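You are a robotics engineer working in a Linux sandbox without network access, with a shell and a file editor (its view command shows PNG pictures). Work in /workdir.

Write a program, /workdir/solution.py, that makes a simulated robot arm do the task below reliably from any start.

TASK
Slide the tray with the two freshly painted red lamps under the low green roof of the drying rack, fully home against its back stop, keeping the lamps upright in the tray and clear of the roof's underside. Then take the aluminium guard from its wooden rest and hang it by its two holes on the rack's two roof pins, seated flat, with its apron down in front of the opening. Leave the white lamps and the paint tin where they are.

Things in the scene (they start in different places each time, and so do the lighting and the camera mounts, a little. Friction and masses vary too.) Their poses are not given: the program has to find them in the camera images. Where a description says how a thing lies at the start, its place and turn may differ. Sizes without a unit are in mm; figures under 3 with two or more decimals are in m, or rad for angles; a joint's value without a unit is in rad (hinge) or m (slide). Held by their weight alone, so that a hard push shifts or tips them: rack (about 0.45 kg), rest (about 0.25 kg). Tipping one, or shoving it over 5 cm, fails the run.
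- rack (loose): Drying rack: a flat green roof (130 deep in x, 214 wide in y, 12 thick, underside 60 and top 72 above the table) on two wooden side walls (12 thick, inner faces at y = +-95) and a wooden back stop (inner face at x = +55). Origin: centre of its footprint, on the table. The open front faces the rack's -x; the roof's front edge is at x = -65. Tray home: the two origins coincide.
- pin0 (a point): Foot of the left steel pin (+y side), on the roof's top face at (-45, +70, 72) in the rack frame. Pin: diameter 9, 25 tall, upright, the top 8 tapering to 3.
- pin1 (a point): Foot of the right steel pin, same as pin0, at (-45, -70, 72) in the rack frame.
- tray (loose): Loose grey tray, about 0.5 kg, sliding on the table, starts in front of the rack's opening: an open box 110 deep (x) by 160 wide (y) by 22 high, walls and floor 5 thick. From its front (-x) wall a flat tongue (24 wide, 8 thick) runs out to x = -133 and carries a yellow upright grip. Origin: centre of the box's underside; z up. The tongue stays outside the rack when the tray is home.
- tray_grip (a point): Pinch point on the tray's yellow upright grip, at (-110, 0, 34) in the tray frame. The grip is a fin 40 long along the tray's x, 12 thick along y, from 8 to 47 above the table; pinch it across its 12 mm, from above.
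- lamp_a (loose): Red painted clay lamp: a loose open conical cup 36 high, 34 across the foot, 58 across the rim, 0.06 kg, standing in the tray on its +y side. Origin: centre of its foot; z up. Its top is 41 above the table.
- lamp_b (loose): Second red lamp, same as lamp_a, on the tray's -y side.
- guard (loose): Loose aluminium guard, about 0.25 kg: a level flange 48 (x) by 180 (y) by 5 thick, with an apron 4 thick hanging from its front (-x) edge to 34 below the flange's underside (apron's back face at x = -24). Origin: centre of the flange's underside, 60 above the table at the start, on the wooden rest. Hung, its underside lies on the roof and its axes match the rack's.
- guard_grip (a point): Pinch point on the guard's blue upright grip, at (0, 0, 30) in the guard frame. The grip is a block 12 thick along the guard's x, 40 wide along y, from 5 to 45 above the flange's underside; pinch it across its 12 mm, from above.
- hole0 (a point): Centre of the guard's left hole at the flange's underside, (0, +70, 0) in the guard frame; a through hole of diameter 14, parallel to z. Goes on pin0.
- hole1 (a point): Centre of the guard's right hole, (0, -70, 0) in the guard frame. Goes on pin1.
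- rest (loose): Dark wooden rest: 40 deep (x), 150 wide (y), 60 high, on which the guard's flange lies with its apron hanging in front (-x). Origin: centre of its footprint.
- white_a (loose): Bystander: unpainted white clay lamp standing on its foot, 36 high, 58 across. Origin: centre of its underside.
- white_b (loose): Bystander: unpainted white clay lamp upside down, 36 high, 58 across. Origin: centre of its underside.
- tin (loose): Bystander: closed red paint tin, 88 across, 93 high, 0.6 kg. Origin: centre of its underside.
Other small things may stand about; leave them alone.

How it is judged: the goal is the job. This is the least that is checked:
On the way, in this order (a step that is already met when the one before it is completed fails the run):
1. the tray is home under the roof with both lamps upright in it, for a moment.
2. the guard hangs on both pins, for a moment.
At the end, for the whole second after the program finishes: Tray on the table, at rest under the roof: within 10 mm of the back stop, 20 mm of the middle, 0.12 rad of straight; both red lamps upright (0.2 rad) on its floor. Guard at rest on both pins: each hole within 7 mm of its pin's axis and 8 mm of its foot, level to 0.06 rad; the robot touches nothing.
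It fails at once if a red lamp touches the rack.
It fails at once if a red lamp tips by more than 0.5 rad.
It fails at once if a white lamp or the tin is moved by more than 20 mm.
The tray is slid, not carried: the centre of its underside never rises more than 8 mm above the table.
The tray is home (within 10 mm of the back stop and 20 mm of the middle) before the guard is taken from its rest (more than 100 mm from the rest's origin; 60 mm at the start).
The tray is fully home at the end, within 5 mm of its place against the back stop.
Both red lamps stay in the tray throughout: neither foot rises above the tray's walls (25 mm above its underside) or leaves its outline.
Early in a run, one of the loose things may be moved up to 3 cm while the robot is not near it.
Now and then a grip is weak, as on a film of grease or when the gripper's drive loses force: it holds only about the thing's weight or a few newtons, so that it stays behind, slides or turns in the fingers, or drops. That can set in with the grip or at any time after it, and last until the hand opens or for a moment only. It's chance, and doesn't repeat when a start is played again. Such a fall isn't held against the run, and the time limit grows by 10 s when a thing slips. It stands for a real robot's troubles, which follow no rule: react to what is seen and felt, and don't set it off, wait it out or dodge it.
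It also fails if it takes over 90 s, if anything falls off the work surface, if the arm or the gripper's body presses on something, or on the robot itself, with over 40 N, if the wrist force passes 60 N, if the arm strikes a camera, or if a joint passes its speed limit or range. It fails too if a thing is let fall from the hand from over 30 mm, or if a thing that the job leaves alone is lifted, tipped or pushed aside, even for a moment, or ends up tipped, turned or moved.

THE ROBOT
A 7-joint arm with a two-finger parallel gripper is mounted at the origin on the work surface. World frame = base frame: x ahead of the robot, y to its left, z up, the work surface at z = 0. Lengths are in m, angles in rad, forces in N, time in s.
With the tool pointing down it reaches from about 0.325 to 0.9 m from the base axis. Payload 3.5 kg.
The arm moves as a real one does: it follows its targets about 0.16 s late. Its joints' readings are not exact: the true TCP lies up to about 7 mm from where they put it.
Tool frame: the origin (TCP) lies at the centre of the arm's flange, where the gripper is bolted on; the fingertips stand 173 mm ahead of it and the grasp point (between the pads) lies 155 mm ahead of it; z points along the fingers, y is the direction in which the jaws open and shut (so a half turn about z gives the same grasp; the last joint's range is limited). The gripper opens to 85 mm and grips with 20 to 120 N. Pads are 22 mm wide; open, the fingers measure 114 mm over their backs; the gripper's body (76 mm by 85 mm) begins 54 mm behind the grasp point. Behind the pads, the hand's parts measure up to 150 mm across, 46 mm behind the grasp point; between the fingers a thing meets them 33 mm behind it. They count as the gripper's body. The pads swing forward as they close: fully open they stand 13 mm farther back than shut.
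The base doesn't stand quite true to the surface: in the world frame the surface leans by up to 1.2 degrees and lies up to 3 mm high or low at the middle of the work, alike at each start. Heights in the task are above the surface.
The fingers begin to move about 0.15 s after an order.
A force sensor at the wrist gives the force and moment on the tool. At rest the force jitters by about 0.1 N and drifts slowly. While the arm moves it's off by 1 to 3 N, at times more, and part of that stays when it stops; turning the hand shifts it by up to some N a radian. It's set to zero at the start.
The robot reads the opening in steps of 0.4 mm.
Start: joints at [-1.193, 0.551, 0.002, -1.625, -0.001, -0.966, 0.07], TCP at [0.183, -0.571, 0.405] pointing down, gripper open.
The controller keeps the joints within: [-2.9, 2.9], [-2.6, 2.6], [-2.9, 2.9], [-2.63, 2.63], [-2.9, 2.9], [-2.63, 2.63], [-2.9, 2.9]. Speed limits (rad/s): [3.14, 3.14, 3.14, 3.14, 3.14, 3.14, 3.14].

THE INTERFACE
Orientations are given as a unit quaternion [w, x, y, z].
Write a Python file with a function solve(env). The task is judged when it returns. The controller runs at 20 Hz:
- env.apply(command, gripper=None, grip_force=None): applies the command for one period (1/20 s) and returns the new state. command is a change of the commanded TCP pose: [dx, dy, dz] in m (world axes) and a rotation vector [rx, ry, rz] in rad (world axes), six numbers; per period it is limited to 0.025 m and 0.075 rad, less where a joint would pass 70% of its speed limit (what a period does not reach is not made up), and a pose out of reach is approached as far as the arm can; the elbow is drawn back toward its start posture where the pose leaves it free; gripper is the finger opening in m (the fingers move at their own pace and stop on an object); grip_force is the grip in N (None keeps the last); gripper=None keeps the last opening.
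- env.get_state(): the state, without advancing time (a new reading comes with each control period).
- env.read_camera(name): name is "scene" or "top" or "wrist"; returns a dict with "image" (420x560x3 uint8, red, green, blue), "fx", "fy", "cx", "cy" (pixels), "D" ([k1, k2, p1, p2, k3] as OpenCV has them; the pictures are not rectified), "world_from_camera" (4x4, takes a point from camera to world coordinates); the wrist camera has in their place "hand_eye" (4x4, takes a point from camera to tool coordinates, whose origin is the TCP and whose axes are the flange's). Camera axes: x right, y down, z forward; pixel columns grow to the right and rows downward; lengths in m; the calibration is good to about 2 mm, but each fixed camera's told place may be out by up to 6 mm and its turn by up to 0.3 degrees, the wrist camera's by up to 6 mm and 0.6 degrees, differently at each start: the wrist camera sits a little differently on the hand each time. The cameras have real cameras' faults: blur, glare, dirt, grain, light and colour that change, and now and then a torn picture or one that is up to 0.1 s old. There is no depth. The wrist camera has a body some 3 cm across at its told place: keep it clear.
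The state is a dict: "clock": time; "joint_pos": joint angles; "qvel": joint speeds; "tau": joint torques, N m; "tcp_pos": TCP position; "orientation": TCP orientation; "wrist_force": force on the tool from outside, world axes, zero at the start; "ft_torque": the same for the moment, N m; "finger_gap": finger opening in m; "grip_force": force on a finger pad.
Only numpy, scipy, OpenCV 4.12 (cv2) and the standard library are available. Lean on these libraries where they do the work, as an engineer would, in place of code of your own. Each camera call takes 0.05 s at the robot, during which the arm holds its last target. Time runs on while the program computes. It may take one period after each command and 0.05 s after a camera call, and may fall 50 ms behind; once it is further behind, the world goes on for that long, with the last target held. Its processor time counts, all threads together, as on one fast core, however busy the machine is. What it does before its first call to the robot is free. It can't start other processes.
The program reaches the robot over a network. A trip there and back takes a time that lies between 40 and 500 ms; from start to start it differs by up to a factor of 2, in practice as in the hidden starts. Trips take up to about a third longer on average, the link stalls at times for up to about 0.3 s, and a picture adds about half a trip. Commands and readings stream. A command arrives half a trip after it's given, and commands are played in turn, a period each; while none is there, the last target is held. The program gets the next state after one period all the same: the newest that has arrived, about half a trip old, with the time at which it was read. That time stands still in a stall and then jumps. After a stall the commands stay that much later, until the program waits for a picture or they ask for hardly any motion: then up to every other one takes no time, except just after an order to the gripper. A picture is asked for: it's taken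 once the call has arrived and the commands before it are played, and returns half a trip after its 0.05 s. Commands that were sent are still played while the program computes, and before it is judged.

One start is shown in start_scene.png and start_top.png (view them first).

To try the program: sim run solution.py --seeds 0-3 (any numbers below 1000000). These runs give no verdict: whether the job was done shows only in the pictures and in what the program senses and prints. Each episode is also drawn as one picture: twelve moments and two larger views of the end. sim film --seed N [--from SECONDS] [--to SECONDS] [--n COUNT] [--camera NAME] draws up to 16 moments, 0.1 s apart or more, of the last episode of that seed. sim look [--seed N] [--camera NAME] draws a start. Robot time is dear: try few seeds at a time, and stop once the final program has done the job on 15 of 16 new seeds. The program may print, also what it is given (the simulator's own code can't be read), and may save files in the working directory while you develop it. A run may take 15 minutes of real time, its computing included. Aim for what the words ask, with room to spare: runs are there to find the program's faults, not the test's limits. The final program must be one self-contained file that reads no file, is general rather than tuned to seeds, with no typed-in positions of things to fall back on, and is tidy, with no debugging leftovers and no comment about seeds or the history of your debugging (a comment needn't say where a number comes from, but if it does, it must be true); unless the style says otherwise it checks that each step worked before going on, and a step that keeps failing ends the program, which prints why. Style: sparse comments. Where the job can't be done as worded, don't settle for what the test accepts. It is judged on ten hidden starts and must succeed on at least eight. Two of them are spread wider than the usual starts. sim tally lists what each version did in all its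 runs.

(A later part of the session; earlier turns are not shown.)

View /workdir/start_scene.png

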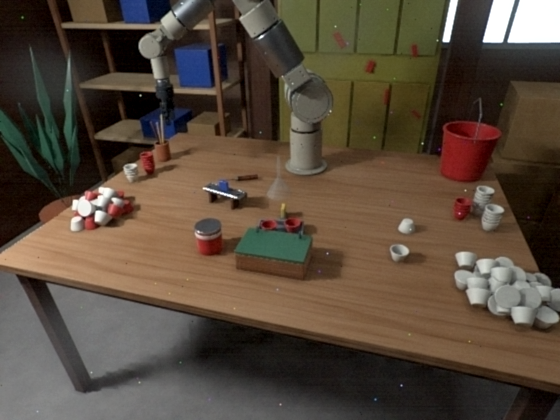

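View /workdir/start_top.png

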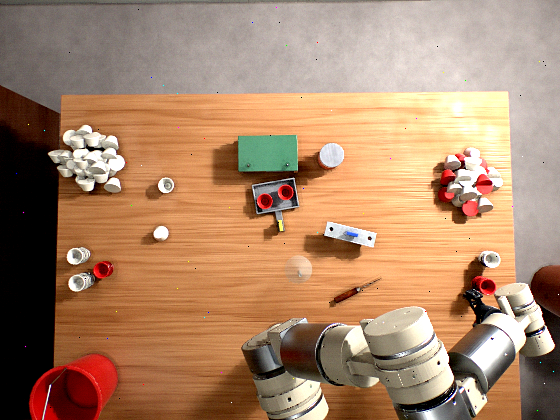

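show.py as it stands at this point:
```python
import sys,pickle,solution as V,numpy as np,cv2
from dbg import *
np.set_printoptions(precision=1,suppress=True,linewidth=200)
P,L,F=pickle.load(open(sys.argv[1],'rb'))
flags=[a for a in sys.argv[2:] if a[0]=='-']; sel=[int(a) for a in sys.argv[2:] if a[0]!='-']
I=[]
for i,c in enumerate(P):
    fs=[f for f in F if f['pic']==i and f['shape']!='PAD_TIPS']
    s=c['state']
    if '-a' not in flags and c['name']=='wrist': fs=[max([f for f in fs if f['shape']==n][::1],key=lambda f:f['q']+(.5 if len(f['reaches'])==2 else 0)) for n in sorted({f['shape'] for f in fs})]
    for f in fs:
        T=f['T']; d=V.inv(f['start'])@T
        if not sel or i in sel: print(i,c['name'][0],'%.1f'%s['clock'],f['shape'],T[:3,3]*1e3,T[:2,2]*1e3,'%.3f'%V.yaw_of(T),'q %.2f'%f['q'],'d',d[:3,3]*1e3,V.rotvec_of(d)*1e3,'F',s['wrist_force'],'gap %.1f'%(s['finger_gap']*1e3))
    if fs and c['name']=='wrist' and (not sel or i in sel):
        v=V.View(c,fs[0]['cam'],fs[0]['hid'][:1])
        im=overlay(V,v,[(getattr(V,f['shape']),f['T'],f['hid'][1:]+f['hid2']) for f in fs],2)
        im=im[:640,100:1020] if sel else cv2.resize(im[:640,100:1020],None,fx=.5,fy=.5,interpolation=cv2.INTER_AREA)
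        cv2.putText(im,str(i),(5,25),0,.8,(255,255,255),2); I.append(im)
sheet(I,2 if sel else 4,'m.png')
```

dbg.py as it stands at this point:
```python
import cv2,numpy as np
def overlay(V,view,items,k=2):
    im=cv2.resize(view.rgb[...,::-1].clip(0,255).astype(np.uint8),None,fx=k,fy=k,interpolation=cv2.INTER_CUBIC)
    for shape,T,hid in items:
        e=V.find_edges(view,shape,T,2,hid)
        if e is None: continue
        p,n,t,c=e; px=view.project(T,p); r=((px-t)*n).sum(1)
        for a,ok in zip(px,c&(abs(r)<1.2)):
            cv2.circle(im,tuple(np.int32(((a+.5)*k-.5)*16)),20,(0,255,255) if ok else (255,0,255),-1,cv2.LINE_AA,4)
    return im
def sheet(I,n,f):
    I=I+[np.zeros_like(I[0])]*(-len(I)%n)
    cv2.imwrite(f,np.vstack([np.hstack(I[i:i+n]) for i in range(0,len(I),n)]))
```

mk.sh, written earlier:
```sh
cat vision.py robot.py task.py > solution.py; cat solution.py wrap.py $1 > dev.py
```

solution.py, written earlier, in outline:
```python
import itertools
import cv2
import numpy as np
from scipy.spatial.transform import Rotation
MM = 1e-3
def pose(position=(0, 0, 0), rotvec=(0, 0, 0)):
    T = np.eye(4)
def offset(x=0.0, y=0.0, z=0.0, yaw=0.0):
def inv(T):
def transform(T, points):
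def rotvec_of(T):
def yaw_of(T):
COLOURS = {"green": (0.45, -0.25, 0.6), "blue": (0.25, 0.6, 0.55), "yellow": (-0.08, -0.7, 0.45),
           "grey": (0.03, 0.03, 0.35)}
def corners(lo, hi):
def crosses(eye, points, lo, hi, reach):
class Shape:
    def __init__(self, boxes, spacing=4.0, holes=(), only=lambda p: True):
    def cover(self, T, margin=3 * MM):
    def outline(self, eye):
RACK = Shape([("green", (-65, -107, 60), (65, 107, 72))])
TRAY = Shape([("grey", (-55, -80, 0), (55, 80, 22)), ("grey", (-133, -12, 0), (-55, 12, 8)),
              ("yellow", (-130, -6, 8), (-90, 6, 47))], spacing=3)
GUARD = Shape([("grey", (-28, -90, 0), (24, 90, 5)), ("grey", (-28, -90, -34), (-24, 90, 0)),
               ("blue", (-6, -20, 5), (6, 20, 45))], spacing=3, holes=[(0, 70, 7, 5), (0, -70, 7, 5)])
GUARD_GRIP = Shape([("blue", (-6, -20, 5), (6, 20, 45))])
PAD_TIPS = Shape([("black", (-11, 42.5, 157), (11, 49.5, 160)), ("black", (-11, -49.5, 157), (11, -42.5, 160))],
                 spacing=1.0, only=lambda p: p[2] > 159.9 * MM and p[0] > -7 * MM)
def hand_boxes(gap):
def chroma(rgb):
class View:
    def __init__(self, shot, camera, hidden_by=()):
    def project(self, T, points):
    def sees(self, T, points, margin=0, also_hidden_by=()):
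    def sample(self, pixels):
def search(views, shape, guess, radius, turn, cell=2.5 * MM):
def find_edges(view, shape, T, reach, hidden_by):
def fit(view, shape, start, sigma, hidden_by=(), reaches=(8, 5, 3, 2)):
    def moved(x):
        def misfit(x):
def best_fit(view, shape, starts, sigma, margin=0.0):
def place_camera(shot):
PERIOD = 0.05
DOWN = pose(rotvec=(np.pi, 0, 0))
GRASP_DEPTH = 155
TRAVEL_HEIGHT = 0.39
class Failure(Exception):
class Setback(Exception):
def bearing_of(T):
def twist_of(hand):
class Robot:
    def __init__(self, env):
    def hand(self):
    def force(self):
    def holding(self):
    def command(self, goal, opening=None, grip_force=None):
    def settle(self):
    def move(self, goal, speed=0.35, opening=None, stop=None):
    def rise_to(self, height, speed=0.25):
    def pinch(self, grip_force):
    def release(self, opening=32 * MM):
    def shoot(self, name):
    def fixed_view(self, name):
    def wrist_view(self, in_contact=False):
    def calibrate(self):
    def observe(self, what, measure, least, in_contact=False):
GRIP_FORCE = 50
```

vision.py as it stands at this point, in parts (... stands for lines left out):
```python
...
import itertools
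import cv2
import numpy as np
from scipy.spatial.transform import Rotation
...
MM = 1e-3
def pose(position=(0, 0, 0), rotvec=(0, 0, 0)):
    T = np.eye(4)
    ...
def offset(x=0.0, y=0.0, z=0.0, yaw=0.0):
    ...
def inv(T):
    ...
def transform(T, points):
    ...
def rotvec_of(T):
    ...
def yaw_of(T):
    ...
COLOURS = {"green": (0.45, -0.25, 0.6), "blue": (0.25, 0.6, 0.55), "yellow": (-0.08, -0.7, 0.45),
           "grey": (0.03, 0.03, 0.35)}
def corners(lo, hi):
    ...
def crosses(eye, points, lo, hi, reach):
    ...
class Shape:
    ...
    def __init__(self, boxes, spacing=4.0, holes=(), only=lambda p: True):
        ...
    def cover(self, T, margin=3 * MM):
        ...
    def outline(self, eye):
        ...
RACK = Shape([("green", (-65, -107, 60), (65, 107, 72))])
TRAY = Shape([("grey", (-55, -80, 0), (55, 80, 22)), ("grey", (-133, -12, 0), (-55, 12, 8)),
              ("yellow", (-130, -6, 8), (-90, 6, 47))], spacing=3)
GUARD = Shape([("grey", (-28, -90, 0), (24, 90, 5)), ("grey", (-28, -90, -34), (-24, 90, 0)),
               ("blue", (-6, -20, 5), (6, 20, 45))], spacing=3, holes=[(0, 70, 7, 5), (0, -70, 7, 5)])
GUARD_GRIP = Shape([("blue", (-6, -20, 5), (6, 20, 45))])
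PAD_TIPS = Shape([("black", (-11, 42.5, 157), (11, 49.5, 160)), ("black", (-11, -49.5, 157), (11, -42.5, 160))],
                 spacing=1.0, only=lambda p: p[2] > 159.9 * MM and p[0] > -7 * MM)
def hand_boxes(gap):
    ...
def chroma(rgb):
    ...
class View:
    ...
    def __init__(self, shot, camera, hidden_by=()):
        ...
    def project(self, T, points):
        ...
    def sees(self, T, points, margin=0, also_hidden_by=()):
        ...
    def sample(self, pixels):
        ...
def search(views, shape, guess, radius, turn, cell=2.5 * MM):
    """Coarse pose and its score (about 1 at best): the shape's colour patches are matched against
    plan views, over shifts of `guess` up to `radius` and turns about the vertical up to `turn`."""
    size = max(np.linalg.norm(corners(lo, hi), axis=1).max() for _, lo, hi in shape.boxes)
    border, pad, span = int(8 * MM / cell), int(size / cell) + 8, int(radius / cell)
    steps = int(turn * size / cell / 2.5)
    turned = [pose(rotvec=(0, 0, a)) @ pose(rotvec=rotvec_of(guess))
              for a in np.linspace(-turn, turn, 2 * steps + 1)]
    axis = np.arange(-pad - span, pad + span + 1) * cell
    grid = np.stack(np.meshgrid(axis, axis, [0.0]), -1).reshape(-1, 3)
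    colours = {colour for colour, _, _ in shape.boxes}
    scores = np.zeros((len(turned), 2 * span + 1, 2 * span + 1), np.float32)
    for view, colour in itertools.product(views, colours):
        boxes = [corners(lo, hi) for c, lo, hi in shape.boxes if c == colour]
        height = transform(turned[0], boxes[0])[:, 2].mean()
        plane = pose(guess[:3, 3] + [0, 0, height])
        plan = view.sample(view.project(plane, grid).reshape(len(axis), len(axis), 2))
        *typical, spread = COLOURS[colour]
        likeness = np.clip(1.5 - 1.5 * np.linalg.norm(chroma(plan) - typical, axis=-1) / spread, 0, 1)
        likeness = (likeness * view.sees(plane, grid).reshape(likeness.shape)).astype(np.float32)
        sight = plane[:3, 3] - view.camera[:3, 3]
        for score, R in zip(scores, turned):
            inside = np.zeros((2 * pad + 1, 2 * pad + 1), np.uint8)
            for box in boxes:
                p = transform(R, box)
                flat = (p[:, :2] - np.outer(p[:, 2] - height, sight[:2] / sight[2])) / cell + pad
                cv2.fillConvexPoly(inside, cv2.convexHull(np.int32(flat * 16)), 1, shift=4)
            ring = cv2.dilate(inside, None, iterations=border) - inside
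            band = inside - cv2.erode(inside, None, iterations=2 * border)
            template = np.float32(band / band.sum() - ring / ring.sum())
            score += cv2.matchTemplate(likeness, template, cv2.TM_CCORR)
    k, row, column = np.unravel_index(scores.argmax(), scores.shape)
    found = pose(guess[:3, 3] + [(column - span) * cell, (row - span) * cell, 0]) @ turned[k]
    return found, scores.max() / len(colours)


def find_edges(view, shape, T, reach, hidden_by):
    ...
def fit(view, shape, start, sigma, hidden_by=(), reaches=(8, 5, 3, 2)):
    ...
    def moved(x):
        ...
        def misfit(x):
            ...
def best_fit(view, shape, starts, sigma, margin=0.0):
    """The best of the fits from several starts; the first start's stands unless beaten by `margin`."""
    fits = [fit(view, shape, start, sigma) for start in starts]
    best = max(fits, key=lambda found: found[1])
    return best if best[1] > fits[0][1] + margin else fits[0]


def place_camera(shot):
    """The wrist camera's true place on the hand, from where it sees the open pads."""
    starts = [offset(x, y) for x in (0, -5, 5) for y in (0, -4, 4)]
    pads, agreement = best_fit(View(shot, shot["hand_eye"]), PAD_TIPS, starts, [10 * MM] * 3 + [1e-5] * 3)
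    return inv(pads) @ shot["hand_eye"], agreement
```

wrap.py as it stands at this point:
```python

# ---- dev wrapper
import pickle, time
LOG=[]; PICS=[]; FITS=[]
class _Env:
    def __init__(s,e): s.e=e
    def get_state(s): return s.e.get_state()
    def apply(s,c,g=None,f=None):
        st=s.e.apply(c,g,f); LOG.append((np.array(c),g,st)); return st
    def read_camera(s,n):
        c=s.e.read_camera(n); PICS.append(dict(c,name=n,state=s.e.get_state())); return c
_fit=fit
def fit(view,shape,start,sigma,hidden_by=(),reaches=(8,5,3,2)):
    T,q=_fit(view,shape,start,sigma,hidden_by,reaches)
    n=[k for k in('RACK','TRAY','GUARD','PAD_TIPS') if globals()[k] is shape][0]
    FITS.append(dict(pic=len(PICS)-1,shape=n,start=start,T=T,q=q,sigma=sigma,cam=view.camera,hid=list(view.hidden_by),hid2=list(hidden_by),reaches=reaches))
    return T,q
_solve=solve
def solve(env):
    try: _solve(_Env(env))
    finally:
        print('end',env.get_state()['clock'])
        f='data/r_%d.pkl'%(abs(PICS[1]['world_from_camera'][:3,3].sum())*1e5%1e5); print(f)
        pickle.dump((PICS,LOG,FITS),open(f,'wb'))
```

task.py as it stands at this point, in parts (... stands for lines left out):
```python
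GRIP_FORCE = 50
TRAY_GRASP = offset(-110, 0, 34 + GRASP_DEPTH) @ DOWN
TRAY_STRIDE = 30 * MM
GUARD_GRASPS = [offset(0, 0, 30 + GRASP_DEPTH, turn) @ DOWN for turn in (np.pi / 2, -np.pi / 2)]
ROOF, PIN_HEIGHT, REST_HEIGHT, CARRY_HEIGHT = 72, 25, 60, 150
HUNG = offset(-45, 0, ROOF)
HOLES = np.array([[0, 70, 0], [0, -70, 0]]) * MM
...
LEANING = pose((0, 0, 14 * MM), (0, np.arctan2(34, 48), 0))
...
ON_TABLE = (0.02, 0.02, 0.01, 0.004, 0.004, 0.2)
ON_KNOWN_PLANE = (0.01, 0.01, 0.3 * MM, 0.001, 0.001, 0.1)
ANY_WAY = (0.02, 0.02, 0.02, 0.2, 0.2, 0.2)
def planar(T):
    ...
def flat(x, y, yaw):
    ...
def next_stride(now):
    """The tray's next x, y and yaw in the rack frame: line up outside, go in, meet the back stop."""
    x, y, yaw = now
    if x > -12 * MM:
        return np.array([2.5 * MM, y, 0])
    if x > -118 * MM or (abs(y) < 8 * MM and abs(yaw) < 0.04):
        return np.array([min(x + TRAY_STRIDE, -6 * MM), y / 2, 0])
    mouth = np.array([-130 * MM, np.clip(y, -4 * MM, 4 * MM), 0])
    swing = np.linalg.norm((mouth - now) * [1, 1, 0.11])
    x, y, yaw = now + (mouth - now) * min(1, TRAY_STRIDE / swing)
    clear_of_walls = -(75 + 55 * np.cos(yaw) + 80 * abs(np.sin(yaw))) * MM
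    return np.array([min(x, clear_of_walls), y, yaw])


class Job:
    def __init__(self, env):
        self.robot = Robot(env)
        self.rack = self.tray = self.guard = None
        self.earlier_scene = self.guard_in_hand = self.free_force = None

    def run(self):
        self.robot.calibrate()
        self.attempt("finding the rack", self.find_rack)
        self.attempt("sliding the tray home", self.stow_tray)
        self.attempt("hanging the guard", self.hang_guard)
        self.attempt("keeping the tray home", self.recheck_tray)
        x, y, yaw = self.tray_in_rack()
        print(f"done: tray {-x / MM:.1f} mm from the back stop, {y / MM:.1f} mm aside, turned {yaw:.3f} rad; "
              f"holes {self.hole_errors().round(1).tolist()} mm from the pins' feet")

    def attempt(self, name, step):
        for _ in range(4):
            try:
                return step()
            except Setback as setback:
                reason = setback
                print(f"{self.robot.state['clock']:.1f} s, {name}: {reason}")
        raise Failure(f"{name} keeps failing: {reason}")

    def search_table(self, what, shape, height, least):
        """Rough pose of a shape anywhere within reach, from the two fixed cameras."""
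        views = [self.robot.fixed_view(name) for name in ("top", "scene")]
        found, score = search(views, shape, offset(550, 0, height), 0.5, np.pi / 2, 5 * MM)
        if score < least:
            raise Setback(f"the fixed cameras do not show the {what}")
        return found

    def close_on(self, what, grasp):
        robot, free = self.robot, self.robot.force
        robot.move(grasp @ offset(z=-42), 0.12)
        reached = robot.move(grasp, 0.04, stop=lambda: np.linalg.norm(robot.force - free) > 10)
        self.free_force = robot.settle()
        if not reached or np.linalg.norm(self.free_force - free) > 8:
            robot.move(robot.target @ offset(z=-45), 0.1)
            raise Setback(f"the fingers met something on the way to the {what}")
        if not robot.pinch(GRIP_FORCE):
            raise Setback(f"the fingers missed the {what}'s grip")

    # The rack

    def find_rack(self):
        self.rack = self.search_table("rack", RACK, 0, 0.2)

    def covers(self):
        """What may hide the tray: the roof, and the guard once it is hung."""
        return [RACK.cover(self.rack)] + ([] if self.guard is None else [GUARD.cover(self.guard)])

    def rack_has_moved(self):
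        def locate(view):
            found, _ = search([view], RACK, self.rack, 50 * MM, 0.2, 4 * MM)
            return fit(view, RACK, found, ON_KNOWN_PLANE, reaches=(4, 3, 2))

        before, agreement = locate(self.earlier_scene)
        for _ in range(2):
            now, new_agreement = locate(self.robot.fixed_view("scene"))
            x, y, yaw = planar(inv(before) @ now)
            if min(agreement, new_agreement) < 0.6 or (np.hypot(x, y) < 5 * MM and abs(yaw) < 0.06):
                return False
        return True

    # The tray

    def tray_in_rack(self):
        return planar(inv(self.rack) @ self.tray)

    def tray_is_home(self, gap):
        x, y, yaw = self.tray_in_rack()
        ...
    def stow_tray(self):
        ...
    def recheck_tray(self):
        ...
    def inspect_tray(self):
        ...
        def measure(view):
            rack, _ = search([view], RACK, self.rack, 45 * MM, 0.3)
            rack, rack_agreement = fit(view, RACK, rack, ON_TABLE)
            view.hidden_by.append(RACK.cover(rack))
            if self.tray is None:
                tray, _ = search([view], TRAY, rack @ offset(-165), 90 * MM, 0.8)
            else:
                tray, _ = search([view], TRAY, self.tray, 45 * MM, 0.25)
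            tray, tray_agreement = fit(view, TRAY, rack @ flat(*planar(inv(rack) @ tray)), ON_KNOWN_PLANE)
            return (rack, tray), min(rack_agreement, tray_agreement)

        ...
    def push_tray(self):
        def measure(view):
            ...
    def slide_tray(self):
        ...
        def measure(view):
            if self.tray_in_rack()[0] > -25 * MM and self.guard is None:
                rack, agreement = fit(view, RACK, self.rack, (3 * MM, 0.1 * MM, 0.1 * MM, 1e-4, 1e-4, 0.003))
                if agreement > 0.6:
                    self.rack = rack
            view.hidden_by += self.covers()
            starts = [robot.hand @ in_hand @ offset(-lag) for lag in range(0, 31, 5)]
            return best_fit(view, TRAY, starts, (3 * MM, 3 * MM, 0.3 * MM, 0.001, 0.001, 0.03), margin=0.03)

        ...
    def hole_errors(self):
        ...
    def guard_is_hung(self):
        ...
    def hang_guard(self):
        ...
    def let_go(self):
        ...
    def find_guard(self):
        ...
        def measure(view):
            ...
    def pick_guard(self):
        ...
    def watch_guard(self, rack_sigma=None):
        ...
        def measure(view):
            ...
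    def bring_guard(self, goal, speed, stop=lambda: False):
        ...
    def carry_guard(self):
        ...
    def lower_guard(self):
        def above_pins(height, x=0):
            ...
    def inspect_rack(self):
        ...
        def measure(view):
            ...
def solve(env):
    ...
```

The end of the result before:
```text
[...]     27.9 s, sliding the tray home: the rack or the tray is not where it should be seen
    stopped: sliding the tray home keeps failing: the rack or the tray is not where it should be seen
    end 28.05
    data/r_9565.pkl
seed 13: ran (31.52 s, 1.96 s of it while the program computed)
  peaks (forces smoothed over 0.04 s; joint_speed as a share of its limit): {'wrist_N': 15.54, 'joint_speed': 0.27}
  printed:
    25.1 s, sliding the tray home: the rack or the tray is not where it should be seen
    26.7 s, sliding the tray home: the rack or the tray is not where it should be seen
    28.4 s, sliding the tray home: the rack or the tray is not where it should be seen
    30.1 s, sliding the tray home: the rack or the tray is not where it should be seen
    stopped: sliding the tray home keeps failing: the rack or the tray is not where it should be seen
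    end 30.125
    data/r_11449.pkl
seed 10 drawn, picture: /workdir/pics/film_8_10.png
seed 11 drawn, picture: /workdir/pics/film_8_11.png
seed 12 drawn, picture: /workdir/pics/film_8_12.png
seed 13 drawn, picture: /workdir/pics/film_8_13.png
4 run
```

```bash
cd /workdir; python3 show.py data/r_11384.pkl | head -40; python3 - <<'E'
import pickle,cv2,numpy as np
I=[pickle.load(open(f'/workdir/data/r_{k}.pkl','rb'))[0][-1]['image'][...,::-1] for k in (11384,8549,9565,11449)]
cv2.imwrite('/workdir/m0.png',np.vstack([np.hstack(I[:2]),np.hstack(I[2:])]))
E
```

View /workdir/m.png

```text
4 w 4.0 RACK [714.5  37.8  -4.7] [-0.2 -0.1] -0.149 q 0.98 d [-0.2 -2.3 -4.7] [  0.1  -0.2 -24.1] F [ 0.8 -1.2 -0.1] gap 70.1
4 w 4.0 TRAY [554.1  31.8  -4.7] [-0.2 -0. ] 0.004 q 0.91 d [ 0.3 -0.4  0.1] [-0.  -0.  11.7] F [ 0.8 -1.2 -0.1] gap 70.1
5 w 6.1 TRAY [554.1  32.1  -3.8] [-0.3 -0. ] 0.005 q 0.87 d [0.  0.3 0.9] [ 0.  -0.   1.1] F [ 0.6 -1.3  0. ] gap 31.9
6 w 9.1 RACK [698.   44.   -4.7] [-0.2 -0.1] -0.147 q 0.53 d [-8.1 -3.   0. ] [ 0.  -0.   1.7] F [0.3 0.  6.2] gap 11.3
6 w 9.1 TRAY [554.6  32.1  -3.8] [ 0.1 -0.1] 0.009 q 0.91 d [0.6 0.  0.1] [0.1 0.  3.6] F [0.3 0.  6.2] gap 11.3
7 s 9.5 RACK [698.   43.9  -4.7] [-0.2 -0.1] -0.147 q 0.53 d [-8.1 -3.1  0. ] [ 0.  -0.   1.3] F [0.3 0.1 6. ] gap 11.3
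8 w 11.0 RACK [698.   44.   -4.7] [-0.2 -0.1] -0.147 q 0.53 d [-8.1 -3.   0. ] [ 0.  -0.   1.7] F [-2.3 -3.5  8.1] gap 11.3
8 w 11.0 TRAY [575.4  45.4  -3.8] [2.9 0.8] -0.114 q 0.91 d [-0.1 -0.5  0.2] [ 0.1  0.  -4.1] F [-2.3 -3.5  8.1] gap 11.3
9 s 11.3 RACK [698.1  43.9  -4.7] [-0.2 -0.1] -0.147 q 0.56 d [-8.1 -3.1  0. ] [ 0.  -0.   1.1] F [-2.1 -3.7  8.2] gap 11.3
10 w 12.4 RACK [698.   44.   -4.7] [-0.2 -0.1] -0.147 q 0.53 d [-8.1 -3.   0. ] [ 0.  -0.   1.7] F [-1.7 -2.6  4.8] gap 11.3
10 w 12.4 TRAY [585.5  53.4  -3.6] [2.6 0.4] -0.148 q 0.91 d [-0.   0.1  0.1] [ 0.1 -0.   0.4] F [-1.7 -2.6  4.8] gap 11.3
11 s 12.8 RACK [698.   43.9  -4.7] [-0.2 -0.1] -0.146 q 0.55 d [-8.1 -3.2  0. ] [ 0.  -0.   2.7] F [-1.  -3.3  3.9] gap 11.3
12 w 14.4 TRAY [616.3  51.7  -3.1] [ 1.2 -0.3] -0.145 q 0.91 d [ 0. -0. -0.] [ 0.1 -0.   0.1] F [-2.1 -1.9  4.9] gap 11.3
13 w 15.9 TRAY [646.3  47.5  -2.8] [ 1.5 -0.2] -0.148 q 0.91 d [0.  0.1 0. ] [ 0.1 -0.   1.1] F [-3.9 -0.9 10.6] gap 11.3
14 w 17.4 TRAY [675.9  43.3  -2.5] [ 1.8 -0.1] -0.148 q 0.98 d [ 0.   0.1 -0. ] [ 0.1 -0.   0.4] F [-4.2 -0.9 11.2] gap 11.3
15 w 18.8 RACK [713.1  38.   -4.7] [-0.2 -0.1] -0.147 q 0.88 d [-1.4 -0.   0. ] [ 0.  -0.   1.7] F [-3.8 -0.9  9.8] gap 11.3
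15 w 18.8 TRAY [704.7  39.2  -2.2] [ 1.9 -0.1] -0.146 q 0.97 d [-0.7  0.2 -0. ] [ 0.  -0.   2.9] F [-3.8 -0.9  9.8] gap 11.3
16 w 20.4 RACK [715.6  37.6  -4.7] [-0.2 -0.1] -0.152 q 0.98 d [ 2.6  0.  -0. ] [-0.  -0.  -4.9] F [-2.5 -1.2  1.6] gap 11.3
16 w 20.4 TRAY [715.8  37.8  -2. ] [ 1.4 -0.7] -0.147 q 1.00 d [ 0.3 -0.2 -0. ] [ 0.  -0.  -0.3] F [-2.5 -1.2  1.6] gap 11.3
17 w 22.8 RACK [695.4  40.5  -4. ] [-1.4  0.1] -0.153 q 0.50 d [-2.3 -2.5  0.7] [ 0.  -1.3 -1.3] F [ 0.9 -1.3 -0. ] gap 70.1
17 w 22.8 TRAY [716.1  37.2  -3.9] [-1.4  0.2] -0.156 q 0.83 d [ 3.2 -2.7  0. ] [-0.  0. -9.] F [ 0.9 -1.3 -0. ] gap 70.1
18 w 23.1 RACK [695.3  40.7  -4. ] [-1.4  0.1] -0.153 q 0.49 d [-2.5 -2.4  0.7] [ 0.  -1.2 -1.3] F [ 0.3 -1.4  0.1] gap 70.1
18 w 23.1 TRAY [716.1  38.7  -4. ] [-1.4  0.2] -0.145 q 0.83 d [  8.4 -13.8  -0. ] [ -0.   -0.  -97.9] F [ 0.3 -1.4  0.1] gap 70.1
19 w 23.5 RACK [695.4  40.6  -4.1] [-1.3  0.1] -0.153 q 0.48 d [-2.4 -2.4  0.6] [ 0.  -1.2 -1.5] F [ 0.5 -1.4 -0.1] gap 70.1
19 w 23.5 TRAY [716.1  38.5  -4.1] [-1.3  0.2] -0.147 q 0.83 d [  8.4 -14.    0. ] [ -0.   -0.  -99.4] F [ 0.5 -1.4 -0.1] gap 70.1
20 w 24.4 RACK [695.5  40.6  -4.2] [-1.3  0.1] -0.153 q 0.48 d [-2.6  0.1  0.5] [ 0.  -1.1 -0.8] F [ 0.6 -1.4 -0.1] gap 70.1
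20 w 24.4 TRAY [716.   38.4  -4.1] [-1.3  0.2] -0.147 q 0.83 d [  8.4 -14.    0. ] [ -0.   -0.  -99.6] F [ 0.6 -1.4 -0.1] gap 70.1
21 w 24.8 RACK [695.5  40.6  -4.1] [-1.3  0.1] -0.153 q 0.48 d [-2.6  0.1  0.6] [ 0.  -1.1 -0.9] F [ 0.5 -1.2 -0.1] gap 70.1
21 w 24.8 TRAY [716.1  38.4  -4.1] [-1.3  0.2] -0.147 q 0.83 d [  8.4 -14.1   0. ] [ -0.   -0.  -99.9] F [ 0.5 -1.2 -0.1] gap 70.1
22 w 25.1 RACK [695.2  40.6  -4.1] [-1.3  0.1] -0.153 q 0.49 d [-2.9  0.1  0.6] [ 0.  -1.1 -1.2] F [ 0.4 -1.5 -0. ] gap 70.1
22 w 25.1 TRAY [716.1  38.5  -4.1] [-1.3  0.2] -0.146 q 0.83 d [  8.4 -13.9   0. ] [ -0.    0.  -98.6] F [ 0.4 -1.5 -0. ] gap 70.1
23 w 26.0 RACK [695.2  40.6  -4.1] [-1.3  0.1] -0.153 q 0.50 d [-3.   0.1  0.6] [ 0.  -1.1 -1.3] F [ 0.5 -1.3  0.1] gap 70.1
23 w 26.0 TRAY [716.   38.5  -4.1] [-1.3  0.2] -0.146 q 0.83 d [  8.4 -14.    0. ] [ -0.    0.  -99.2] F [ 0.5 -1.3  0.1] gap 70.1
24 w 26.5 RACK [695.2  40.6  -4.1] [-1.4  0.1] -0.153 q 0.50 d [-2.9  0.1  0.6] [ 0.  -1.2 -0.9] F [ 0.5 -1.4 -0. ] gap 70.1
24 w 26.5 TRAY [716.1  38.5  -4.1] [-1.4  0.2] -0.146 q 0.83 d [  8.4 -14.    0. ] [ -0.   -0.  -99.1] F [ 0.5 -1.4 -0. ] gap 70.1
25 w 26.9 RACK [695.3  40.6  -4.1] [-1.3  0.1] -0.153 q 0.50 d [-2.9  0.1  0.6] [ 0.  -1.2 -0.7] F [ 0.4 -1.4 -0.2] gap 70.1
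25 w 26.9 TRAY [716.1  38.4  -4.1] [-1.3  0.2] -0.147 q 0.83 d [  8.4 -14.    0. ] [ -0.    0.  -99.4] F [ 0.4 -1.4 -0.2] gap 70.1
26 w 27.8 RACK [695.2  40.6  -4.1] [-1.3  0.1] -0.153 q 0.50 d [-2.9  0.1  0.6] [ 0.  -1.2 -0.8] F [ 0.5 -1.4  0.1] gap 70.1
26 w 27.8 TRAY [716.1  38.4  -4.1] [-1.3  0.2] -0.147 q 0.83 d [  8.4 -14.    0. ] [ -0.   -0.  -99.6] F [ 0.5 -1.4  0.1] gap 70.1
27 w 28.2 RACK [695.3  40.6  -4.1] [-1.3  0.1] -0.153 q 0.50 d [-2.9  0.1  0.6] [ 0.  -1.2 -0.7] F [ 0.6 -1.5  0.1] gap 70.1
```

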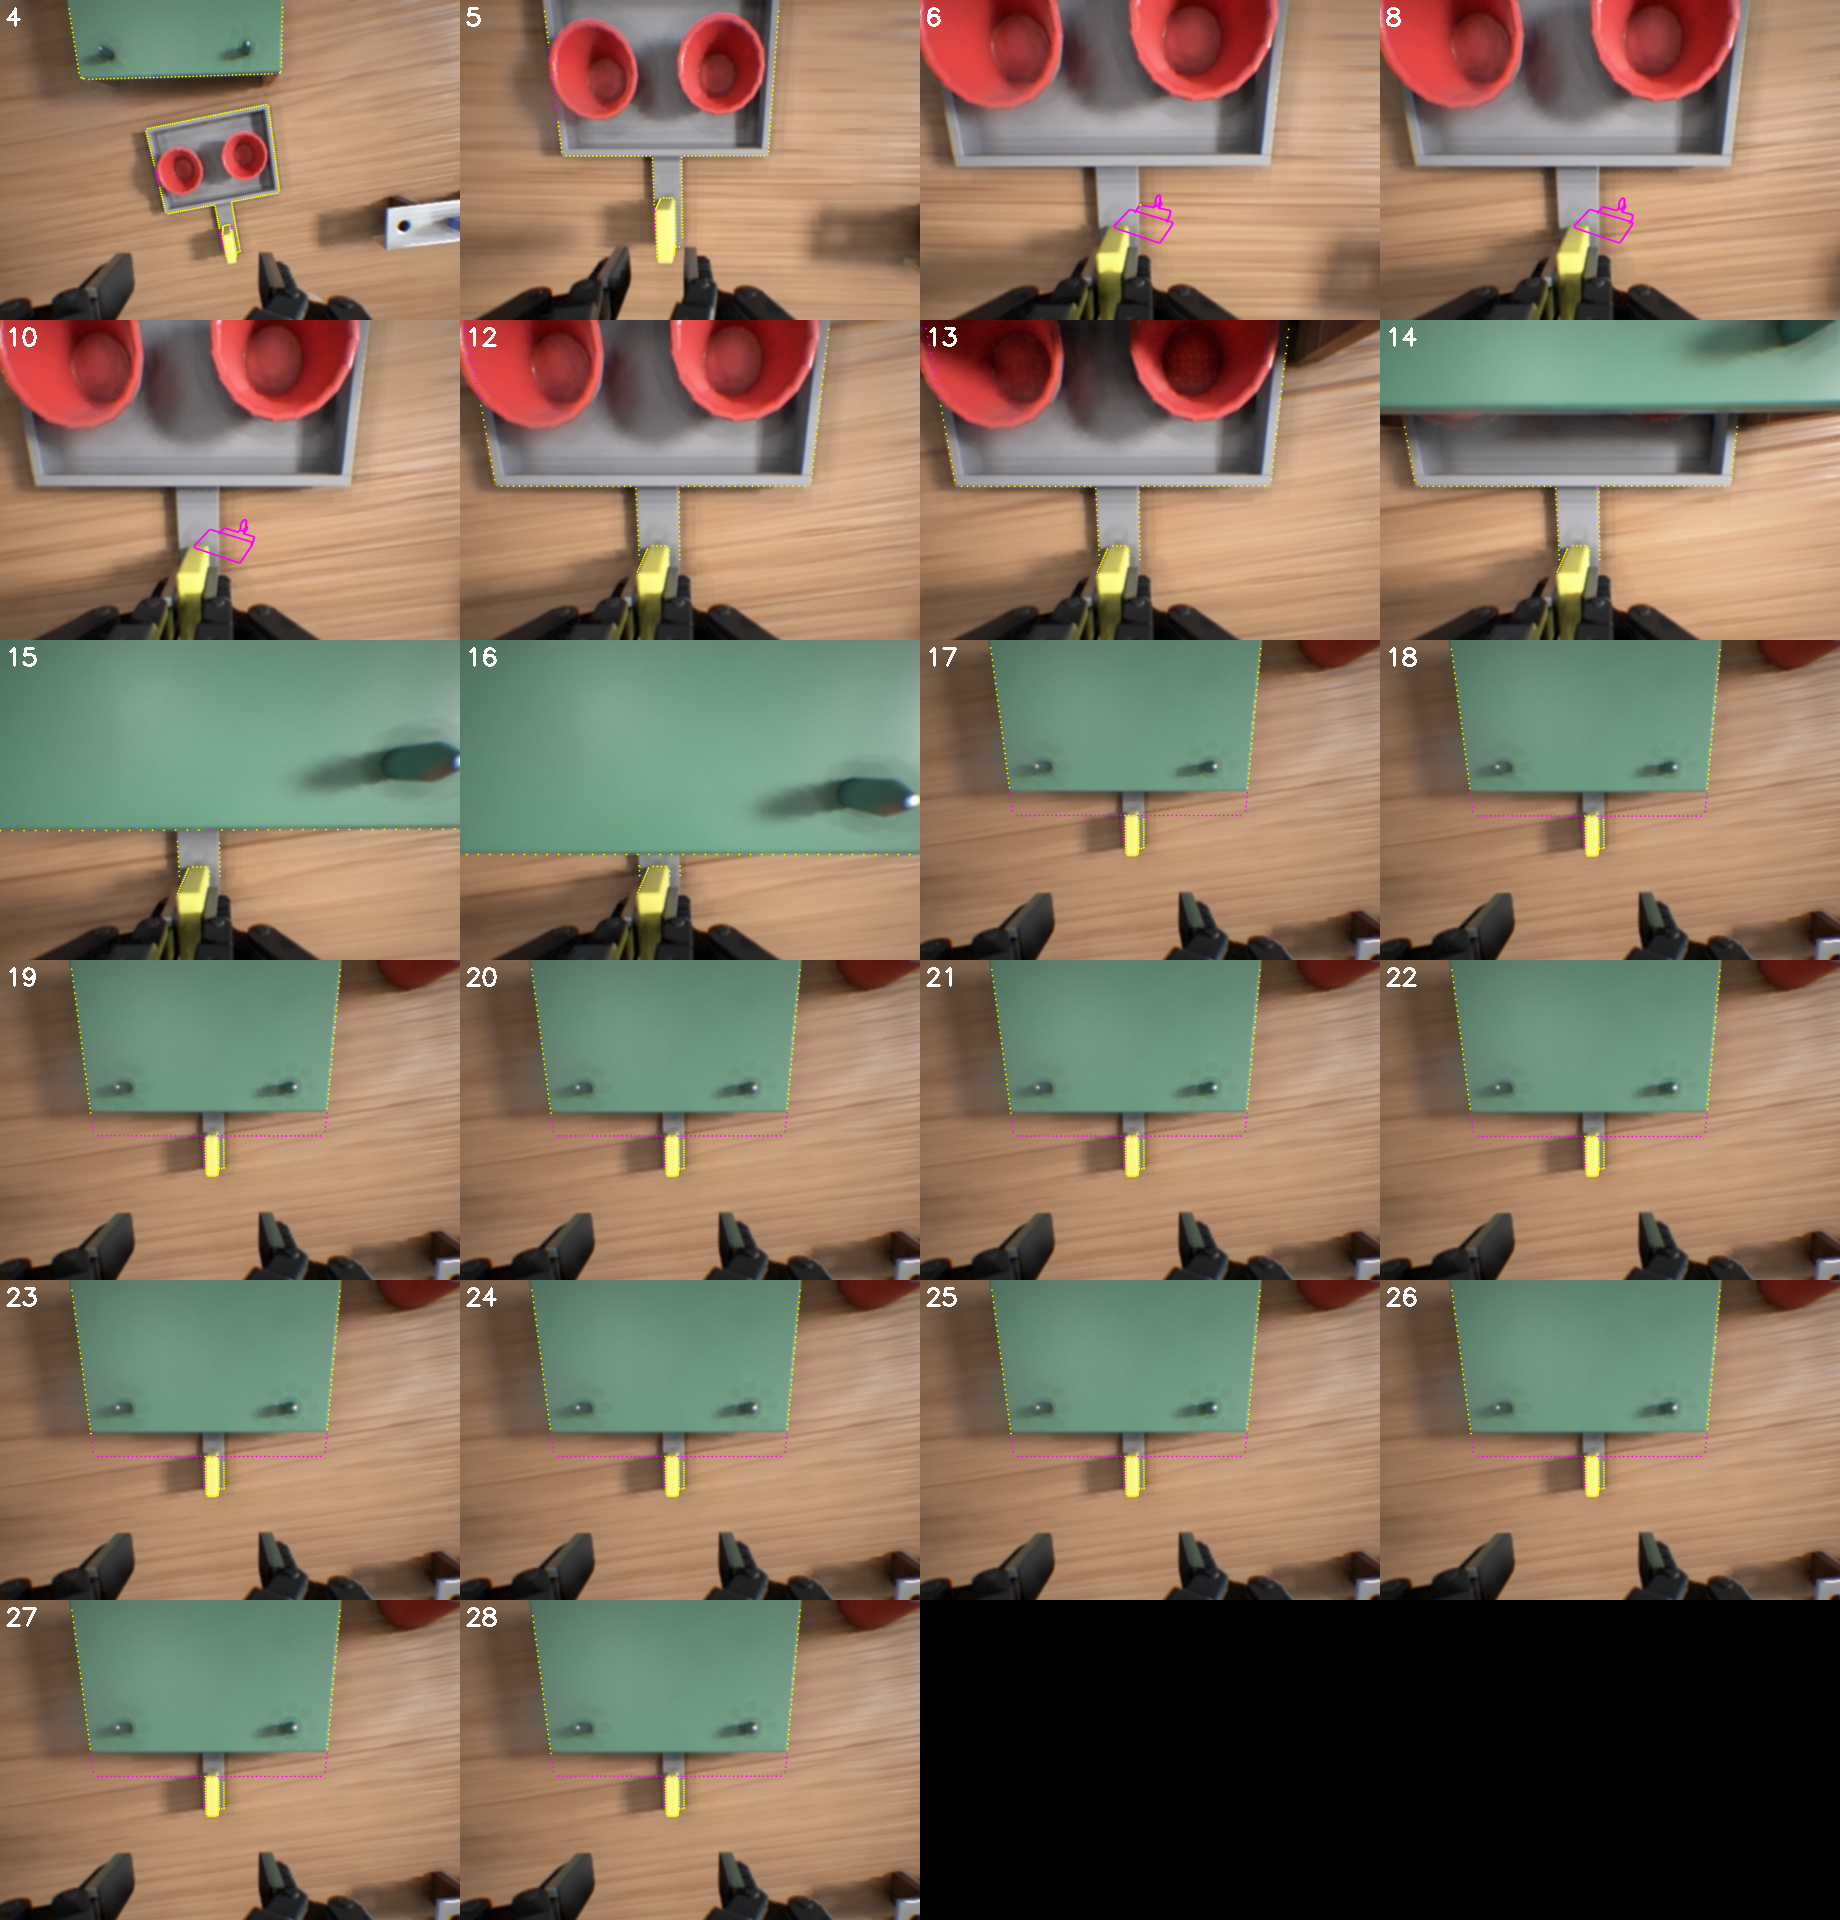

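```bash
cd /workdir; python3 - <<'E'
s=open('vision.py').read()
s=s.replace("(likeness * view.sees(plane, grid).reshape(likeness.shape)).astype(np.float32)","np.where(view.sees(plane, grid).reshape(likeness.shape), likeness, 0.5).astype(np.float32)")
open('vision.py','w').write(s)
s=open('wrap.py').read()
s=s.replace("FITS.append(dict(pic=len(PICS)-1,","FITS.append(dict(pic=view._i,")
s=s.replace("_fit=fit\n","""_fit=fit
_vi=View.__init__
def _init(s,*a):
    _vi(s,*a); s._i=len(PICS)-1
View.__init__=_init
""")
open('wrap.py','w').write(s)
E
sh mk.sh; cat > t3.py <<'E'
import solution as V,pickle
from solution import *
from dbg import *
np.set_printoptions(precision=1,suppress=True)
def pr(n,T,*q): print('  ',n,T[:3,3]*1e3,'n',T[:2,2]*1e3,'yaw %.3f'%yaw_of(T),np.round(q,2).tolist())
I=[]
for k in (11384,8549,9565,11449,9303):
    P,L,F=pickle.load(open(f'data/r_{k}.pkl','rb')); print(k)
    R=[f for f in F if f['shape']=='RACK' and P[f['pic']]['name']=='wrist'][0]['T']
    for c in [c for c in P if c['name']=='scene'][1:3]:
        v=View(c,c['world_from_camera'])
        g,s=search([v],RACK,R,.05,.2,4*MM); T,q=fit(v,RACK,g,ON_KNOWN_PLANE,reaches=(4,3,2)); pr('s',g,s);pr('f',T,q)
        u,w=v.project(T,np.array([[0,0,.06]]))[0].astype(int)*6
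        I.append(overlay(V,v,[(RACK,T,())],6)[w-170:w+170,u-300:u+300])
    if k==9303: continue
    f=F[-1]; v=View(P[-1],f['cam'],f['hid'][:1])
    g,s=search([v],RACK,R,.045,.3); T,q=fit(v,RACK,g,ON_TABLE); pr('rack',T,s,q); v.hidden_by.append(RACK.cover(T))
    g,s=search([v],TRAY,T,.045,.25); pr('g',g); t,q=fit(v,TRAY,T@flat(*planar(inv(T)@g)),ON_KNOWN_PLANE); pr('tray',inv(T)@t,s,q)
sheet(I,2,'m.png')
E
python3 t3.py
```

View /workdir/m.png

```text
11384
   s [706.5  45.8  -4.7] n [-0.2 -0.1] yaw -0.149 [0.6600000262260437]
   f [698.   44.   -4.7] n [-0.2 -0.1] yaw -0.147 [0.53]
   s [706.5  45.8  -4.7] n [-0.2 -0.1] yaw -0.149 [0.6600000262260437]
   f [698.   43.9  -4.7] n [-0.2 -0.1] yaw -0.147 [0.53]
   rack [716.1  37.4  -4.1] n [-1.2  0.1] yaw -0.153 [0.55, 0.99]
   g [711.1  34.9  -4.1] n [-1.2  0.2] yaw -0.203 []
   tray [-1.5 -1.   0. ] n [0.  0.1] yaw -0.011 [0.43, 0.86]
8549
   s [644.5  83.6  -8. ] n [-0.2  0.1] yaw -0.202 [0.5699999928474426]
   f [636.1  82.4  -8. ] n [-0.2  0.1] yaw -0.193 [0.59]
   s [640.5  83.6  -8. ] n [-0.2  0.1] yaw -0.202 [0.5600000023841858]
   f [636.   82.5  -8. ] n [-0.2  0.1] yaw -0.192 [0.58]
   rack [662.1  83.7  -5.5] n [-1.   0.3] yaw -0.198 [0.52, 0.99]
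   g [659.6 101.2  -5.5] n [-1.   0.1] yaw -0.048 []
   tray [-1.5 -2.2 -0. ] n [-0.   0.1] yaw -0.004 [0.38, 0.85]
9565
   s [622.7 231.3  -6.7] n [0.1 0.1] yaw -0.135 [0.41999998688697815]
   f [613.  236.8  -6.7] n [0.  0.1] yaw -0.146 [0.59]
   s [622.7 231.3  -6.7] n [0.1 0.1] yaw -0.135 [0.41999998688697815]
   f [613.1 236.8  -6.7] n [0.  0.1] yaw -0.146 [0.61]
   rack [626.9 222.6  -5.7] n [-0.3  0.1] yaw -0.141 [0.52, 1.0]
   g [619.4 225.1  -5.7] n [-0.3  0.1] yaw -0.141 []
   tray [-0.9 -1.8 -0. ] n [-0.  -0.1] yaw -0.013 [0.45, 0.83]
11449
   s [619.5 174.7  -6.6] n [-0.2  0.1] yaw -0.101 [0.6200000047683716]
   f [609.4 174.8  -6.7] n [-0.2  0. ] yaw -0.113 [0.67]
   s [619.5 174.7  -6.6] n [-0.2  0.1] yaw -0.101 [0.6200000047683716]
   f [609.5 175.   -6.7] n [-0.2  0. ] yaw -0.114 [0.66]
   rack [637.5 165.7  -4.6] n [-1.   0.2] yaw -0.105 [0.5, 1.0]
   g [632.5 175.7  -4.6] n [-1.   0.1] yaw -0.005 []
   tray [ 0.3 -2.5  0. ] n [-0.  0.] yaw -0.011 [0.42, 0.84]
9303
   s [684.7  85.9  -5.9] n [-0.2 -0. ] yaw -0.060 [0.5600000023841858]
   f [685.4  83.3  -5.9] n [-0.3 -0.1] yaw -0.055 [0.99]
   s [684.7  85.9  -5.9] n [-0.2 -0. ] yaw -0.060 [0.550000011920929]
   f [685.4  83.2  -5.9] n [-0.3 -0.1] yaw -0.051 [1.0]
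```

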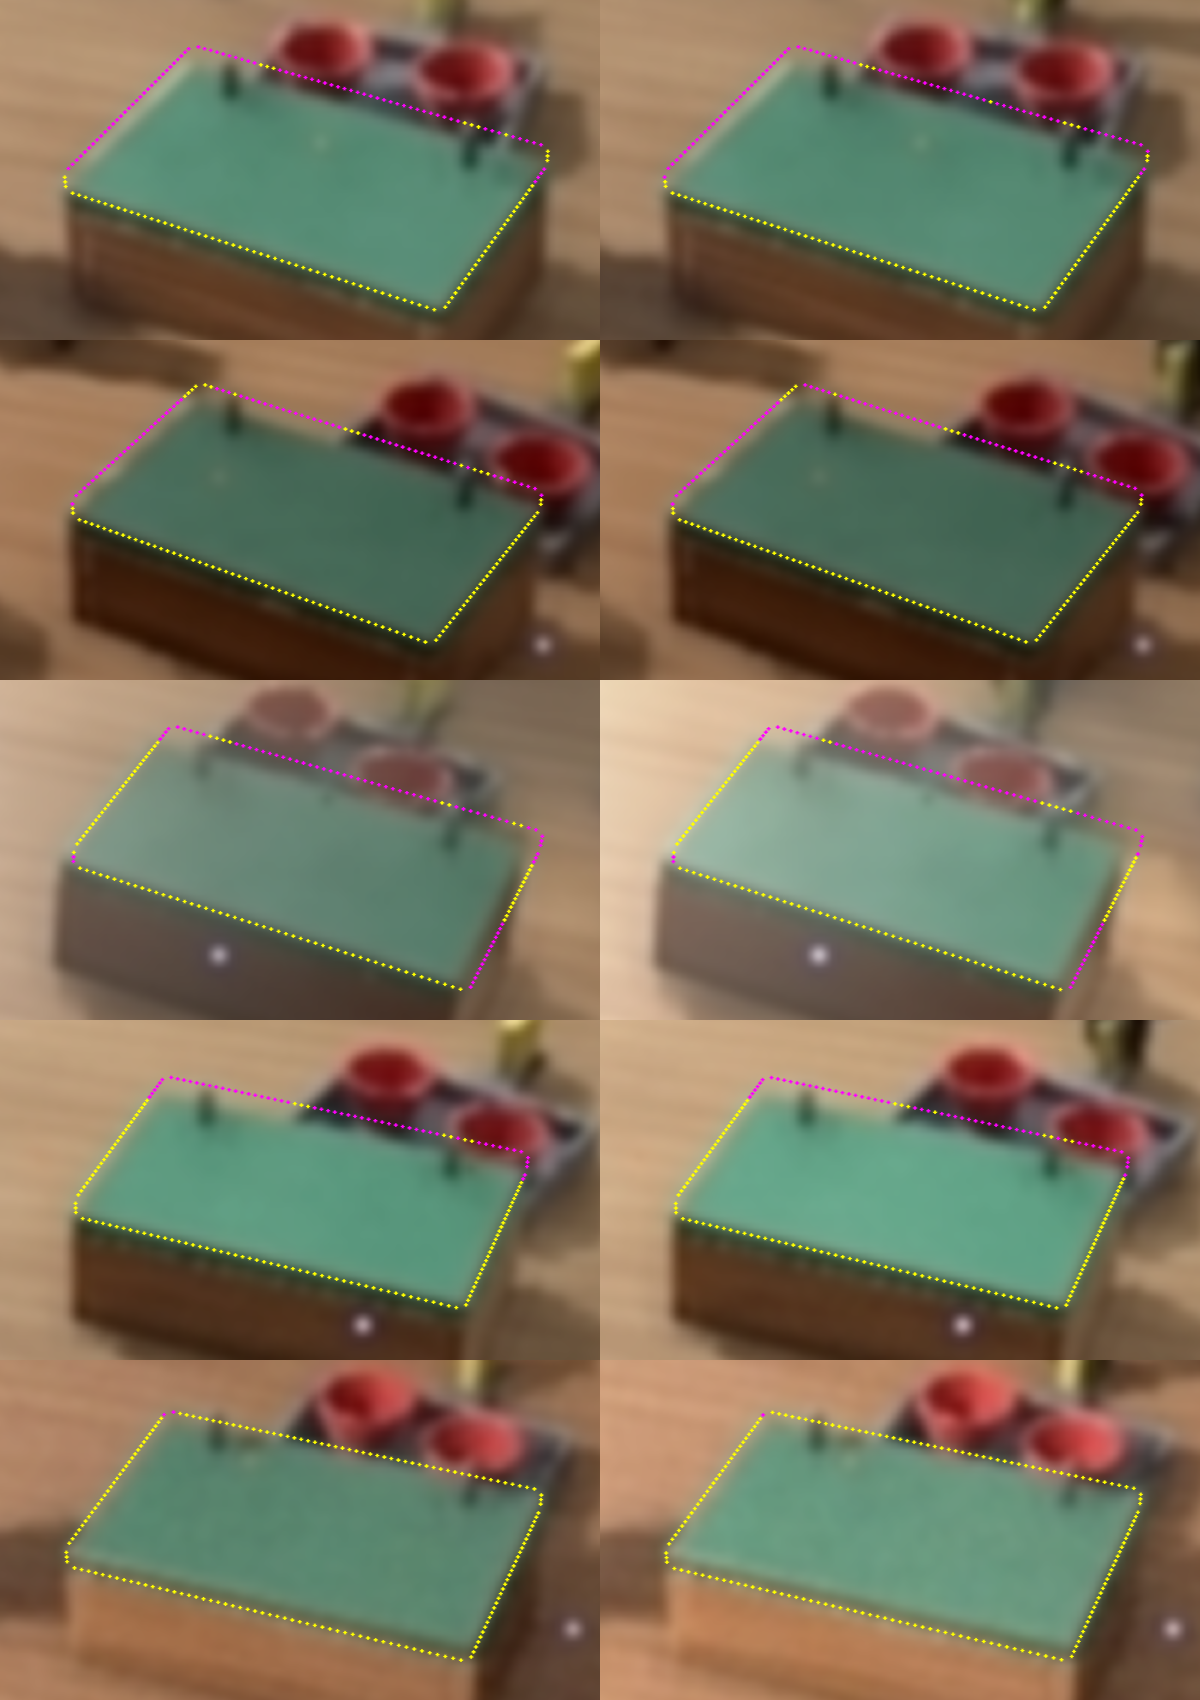

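```bash
cd /workdir; python3 - <<'E'
s=open('vision.py').read()
s=s.replace('''def place_camera(shot):''','''def roof_shift(before, after, rack):
    """By how many pixels the roof has moved between two pictures from one fixed camera."""
    reach = 14
    outline = view_box = before.project(rack, RACK.points)
    (u0, v0), (u1, v1) = np.maximum(outline.min(0) - 6, reach).astype(int), (outline.max(0) + 6).astype(int)
    was, now = (np.clip(chroma(view.rgb)[..., 0], 0.03, 0.3) for view in (before, after))
    match = cv2.matchTemplate(now[v0 - reach:v1 + reach, u0 - reach:u1 + reach], was[v0:v1, u0:u1],
                              cv2.TM_CCOEFF_NORMED)
    _, best, _, place = cv2.minMaxLoc(match)
    return np.linalg.norm(np.array(place) - reach) if best > 0.8 else 0.0


def place_camera(shot):'''.replace("view_box = ",""))
open('vision.py','w').write(s)
s=open('task.py').read()
a=s.index("        def locate(view):"); b=s.index("    # The tray\n")
s=s[:a]+'''        return all(roof_shift(self.earlier_scene, self.robot.fixed_view("scene"), self.rack) > 1.9 for _ in range(2))

'''+s[b:]
s=s.replace('''                rack, agreement = fit(view, RACK, self.rack, (3 * MM, 0.1 * MM, 0.1 * MM, 1e-4, 1e-4, 0.003))
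''','''                rack, agreement = best_fit(view, RACK, [self.rack @ offset(x) for x in (0, -4, 4, -8, 8)],
                                           (3 * MM, 0.1 * MM, 0.1 * MM, 1e-4, 1e-4, 0.003), margin=0.1)
''')
s=s.replace('''            if self.tray is None:
                tray, _ = search([view], TRAY, rack @ offset(-165), 90 * MM, 0.8)
            else:
                tray, _ = search([view], TRAY, self.tray, 45 * MM, 0.25)
            tray, tray_agreement = fit(view, TRAY, rack @ flat(*planar(inv(rack) @ tray)), ON_KNOWN_PLANE)
''','''            if self.tray is None:
                guesses = [search([view], TRAY, rack @ offset(-165), 90 * MM, 0.8)[0]]
            else:
                guesses = [self.tray, search([view], TRAY, self.tray, 45 * MM, 0.2)[0]]
            starts = [rack @ flat(*planar(inv(rack) @ guess)) for guess in guesses]
            tray, tray_agreement = best_fit(view, TRAY, starts, ON_KNOWN_PLANE, margin=0.03)
''')
open('task.py','w').write(s)
E
sh mk.sh; cat > t3.py <<'E'
import solution as V,pickle
from solution import *
for k in (11384,8549,9565,11449,9303):
    P,L,F=pickle.load(open(f'data/r_{k}.pkl','rb'))
    R=[f for f in F if f['shape']=='RACK' and P[f['pic']]['name']=='wrist'][0]['T']
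    S=[c for c in P if c['name']=='scene']; vs=[View(c,c['world_from_camera']) for c in S]
    sh=View(dict(S[2],image=np.roll(S[2]['image'],3,1)),vs[2].camera)
    print([roof_shift(vs[1],v,R) for v in vs+[sh]])
E
python3 t3.py; sim run dev.py --seeds 11-12
```

```text
[np.float64(0.0), np.float64(0.0), np.float64(0.0), np.float64(0.0), np.float64(0.0), np.float64(3.0)]
[np.float64(0.0), np.float64(0.0), np.float64(0.0), np.float64(0.0), np.float64(0.0), np.float64(3.0)]
[np.float64(0.0), np.float64(0.0), np.float64(0.0), np.float64(0.0), np.float64(0.0), np.float64(3.0)]
[np.float64(0.0), np.float64(0.0), np.float64(0.0), np.float64(0.0), np.float64(0.0), np.float64(3.0)]
[np.float64(0.0), np.float64(0.0), np.float64(0.0), np.float64(0.0), np.float64(0.0), np.float64(0.0), np.float64(0.0), np.float64(0.0), np.float64(1.0), np.float64(3.0)]
seed 11: ran (46.37 s, 1.06 s of it while the program computed)
  peaks (forces smoothed over 0.04 s; joint_speed as a share of its limit): {'wrist_N': 17.95, 'joint_speed': 0.27}
  printed:
    done: tray 2.1 mm from the back stop, -4.6 mm aside, turned -0.022 rad; holes [[1.0, 0.4, -0.9], [0.1, 0.5, 2.3]] mm from the pins' feet
    end 44.975
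    data/r_8549.pkl
seed 12: ran (48.89 s, 1.5 s of it while the program computed)
  peaks (forces smoothed over 0.04 s; joint_speed as a share of its limit): {'wrist_N': 11.39, 'joint_speed': 0.28}
  printed:
    43.8 s, hanging the guard: the guard is not seated on both pins
    47.5 s, keeping the tray home: the tray is not home or the guard has come off
    47.5 s, keeping the tray home: the tray is not home or the guard has come off
    47.5 s, keeping the tray home: the tray is not home or the guard has come off
    47.5 s, keeping the tray home: the tray is not home or the guard has come off
    stopped: keeping the tray home keeps failing: the tray is not home or the guard has come off
    end 47.525
    data/r_9565.pkl
seed 11 drawn, picture: /workdir/pics/film_10_11.png
seed 12 drawn, picture: /workdir/pics/film_10_12.png
2 run
```

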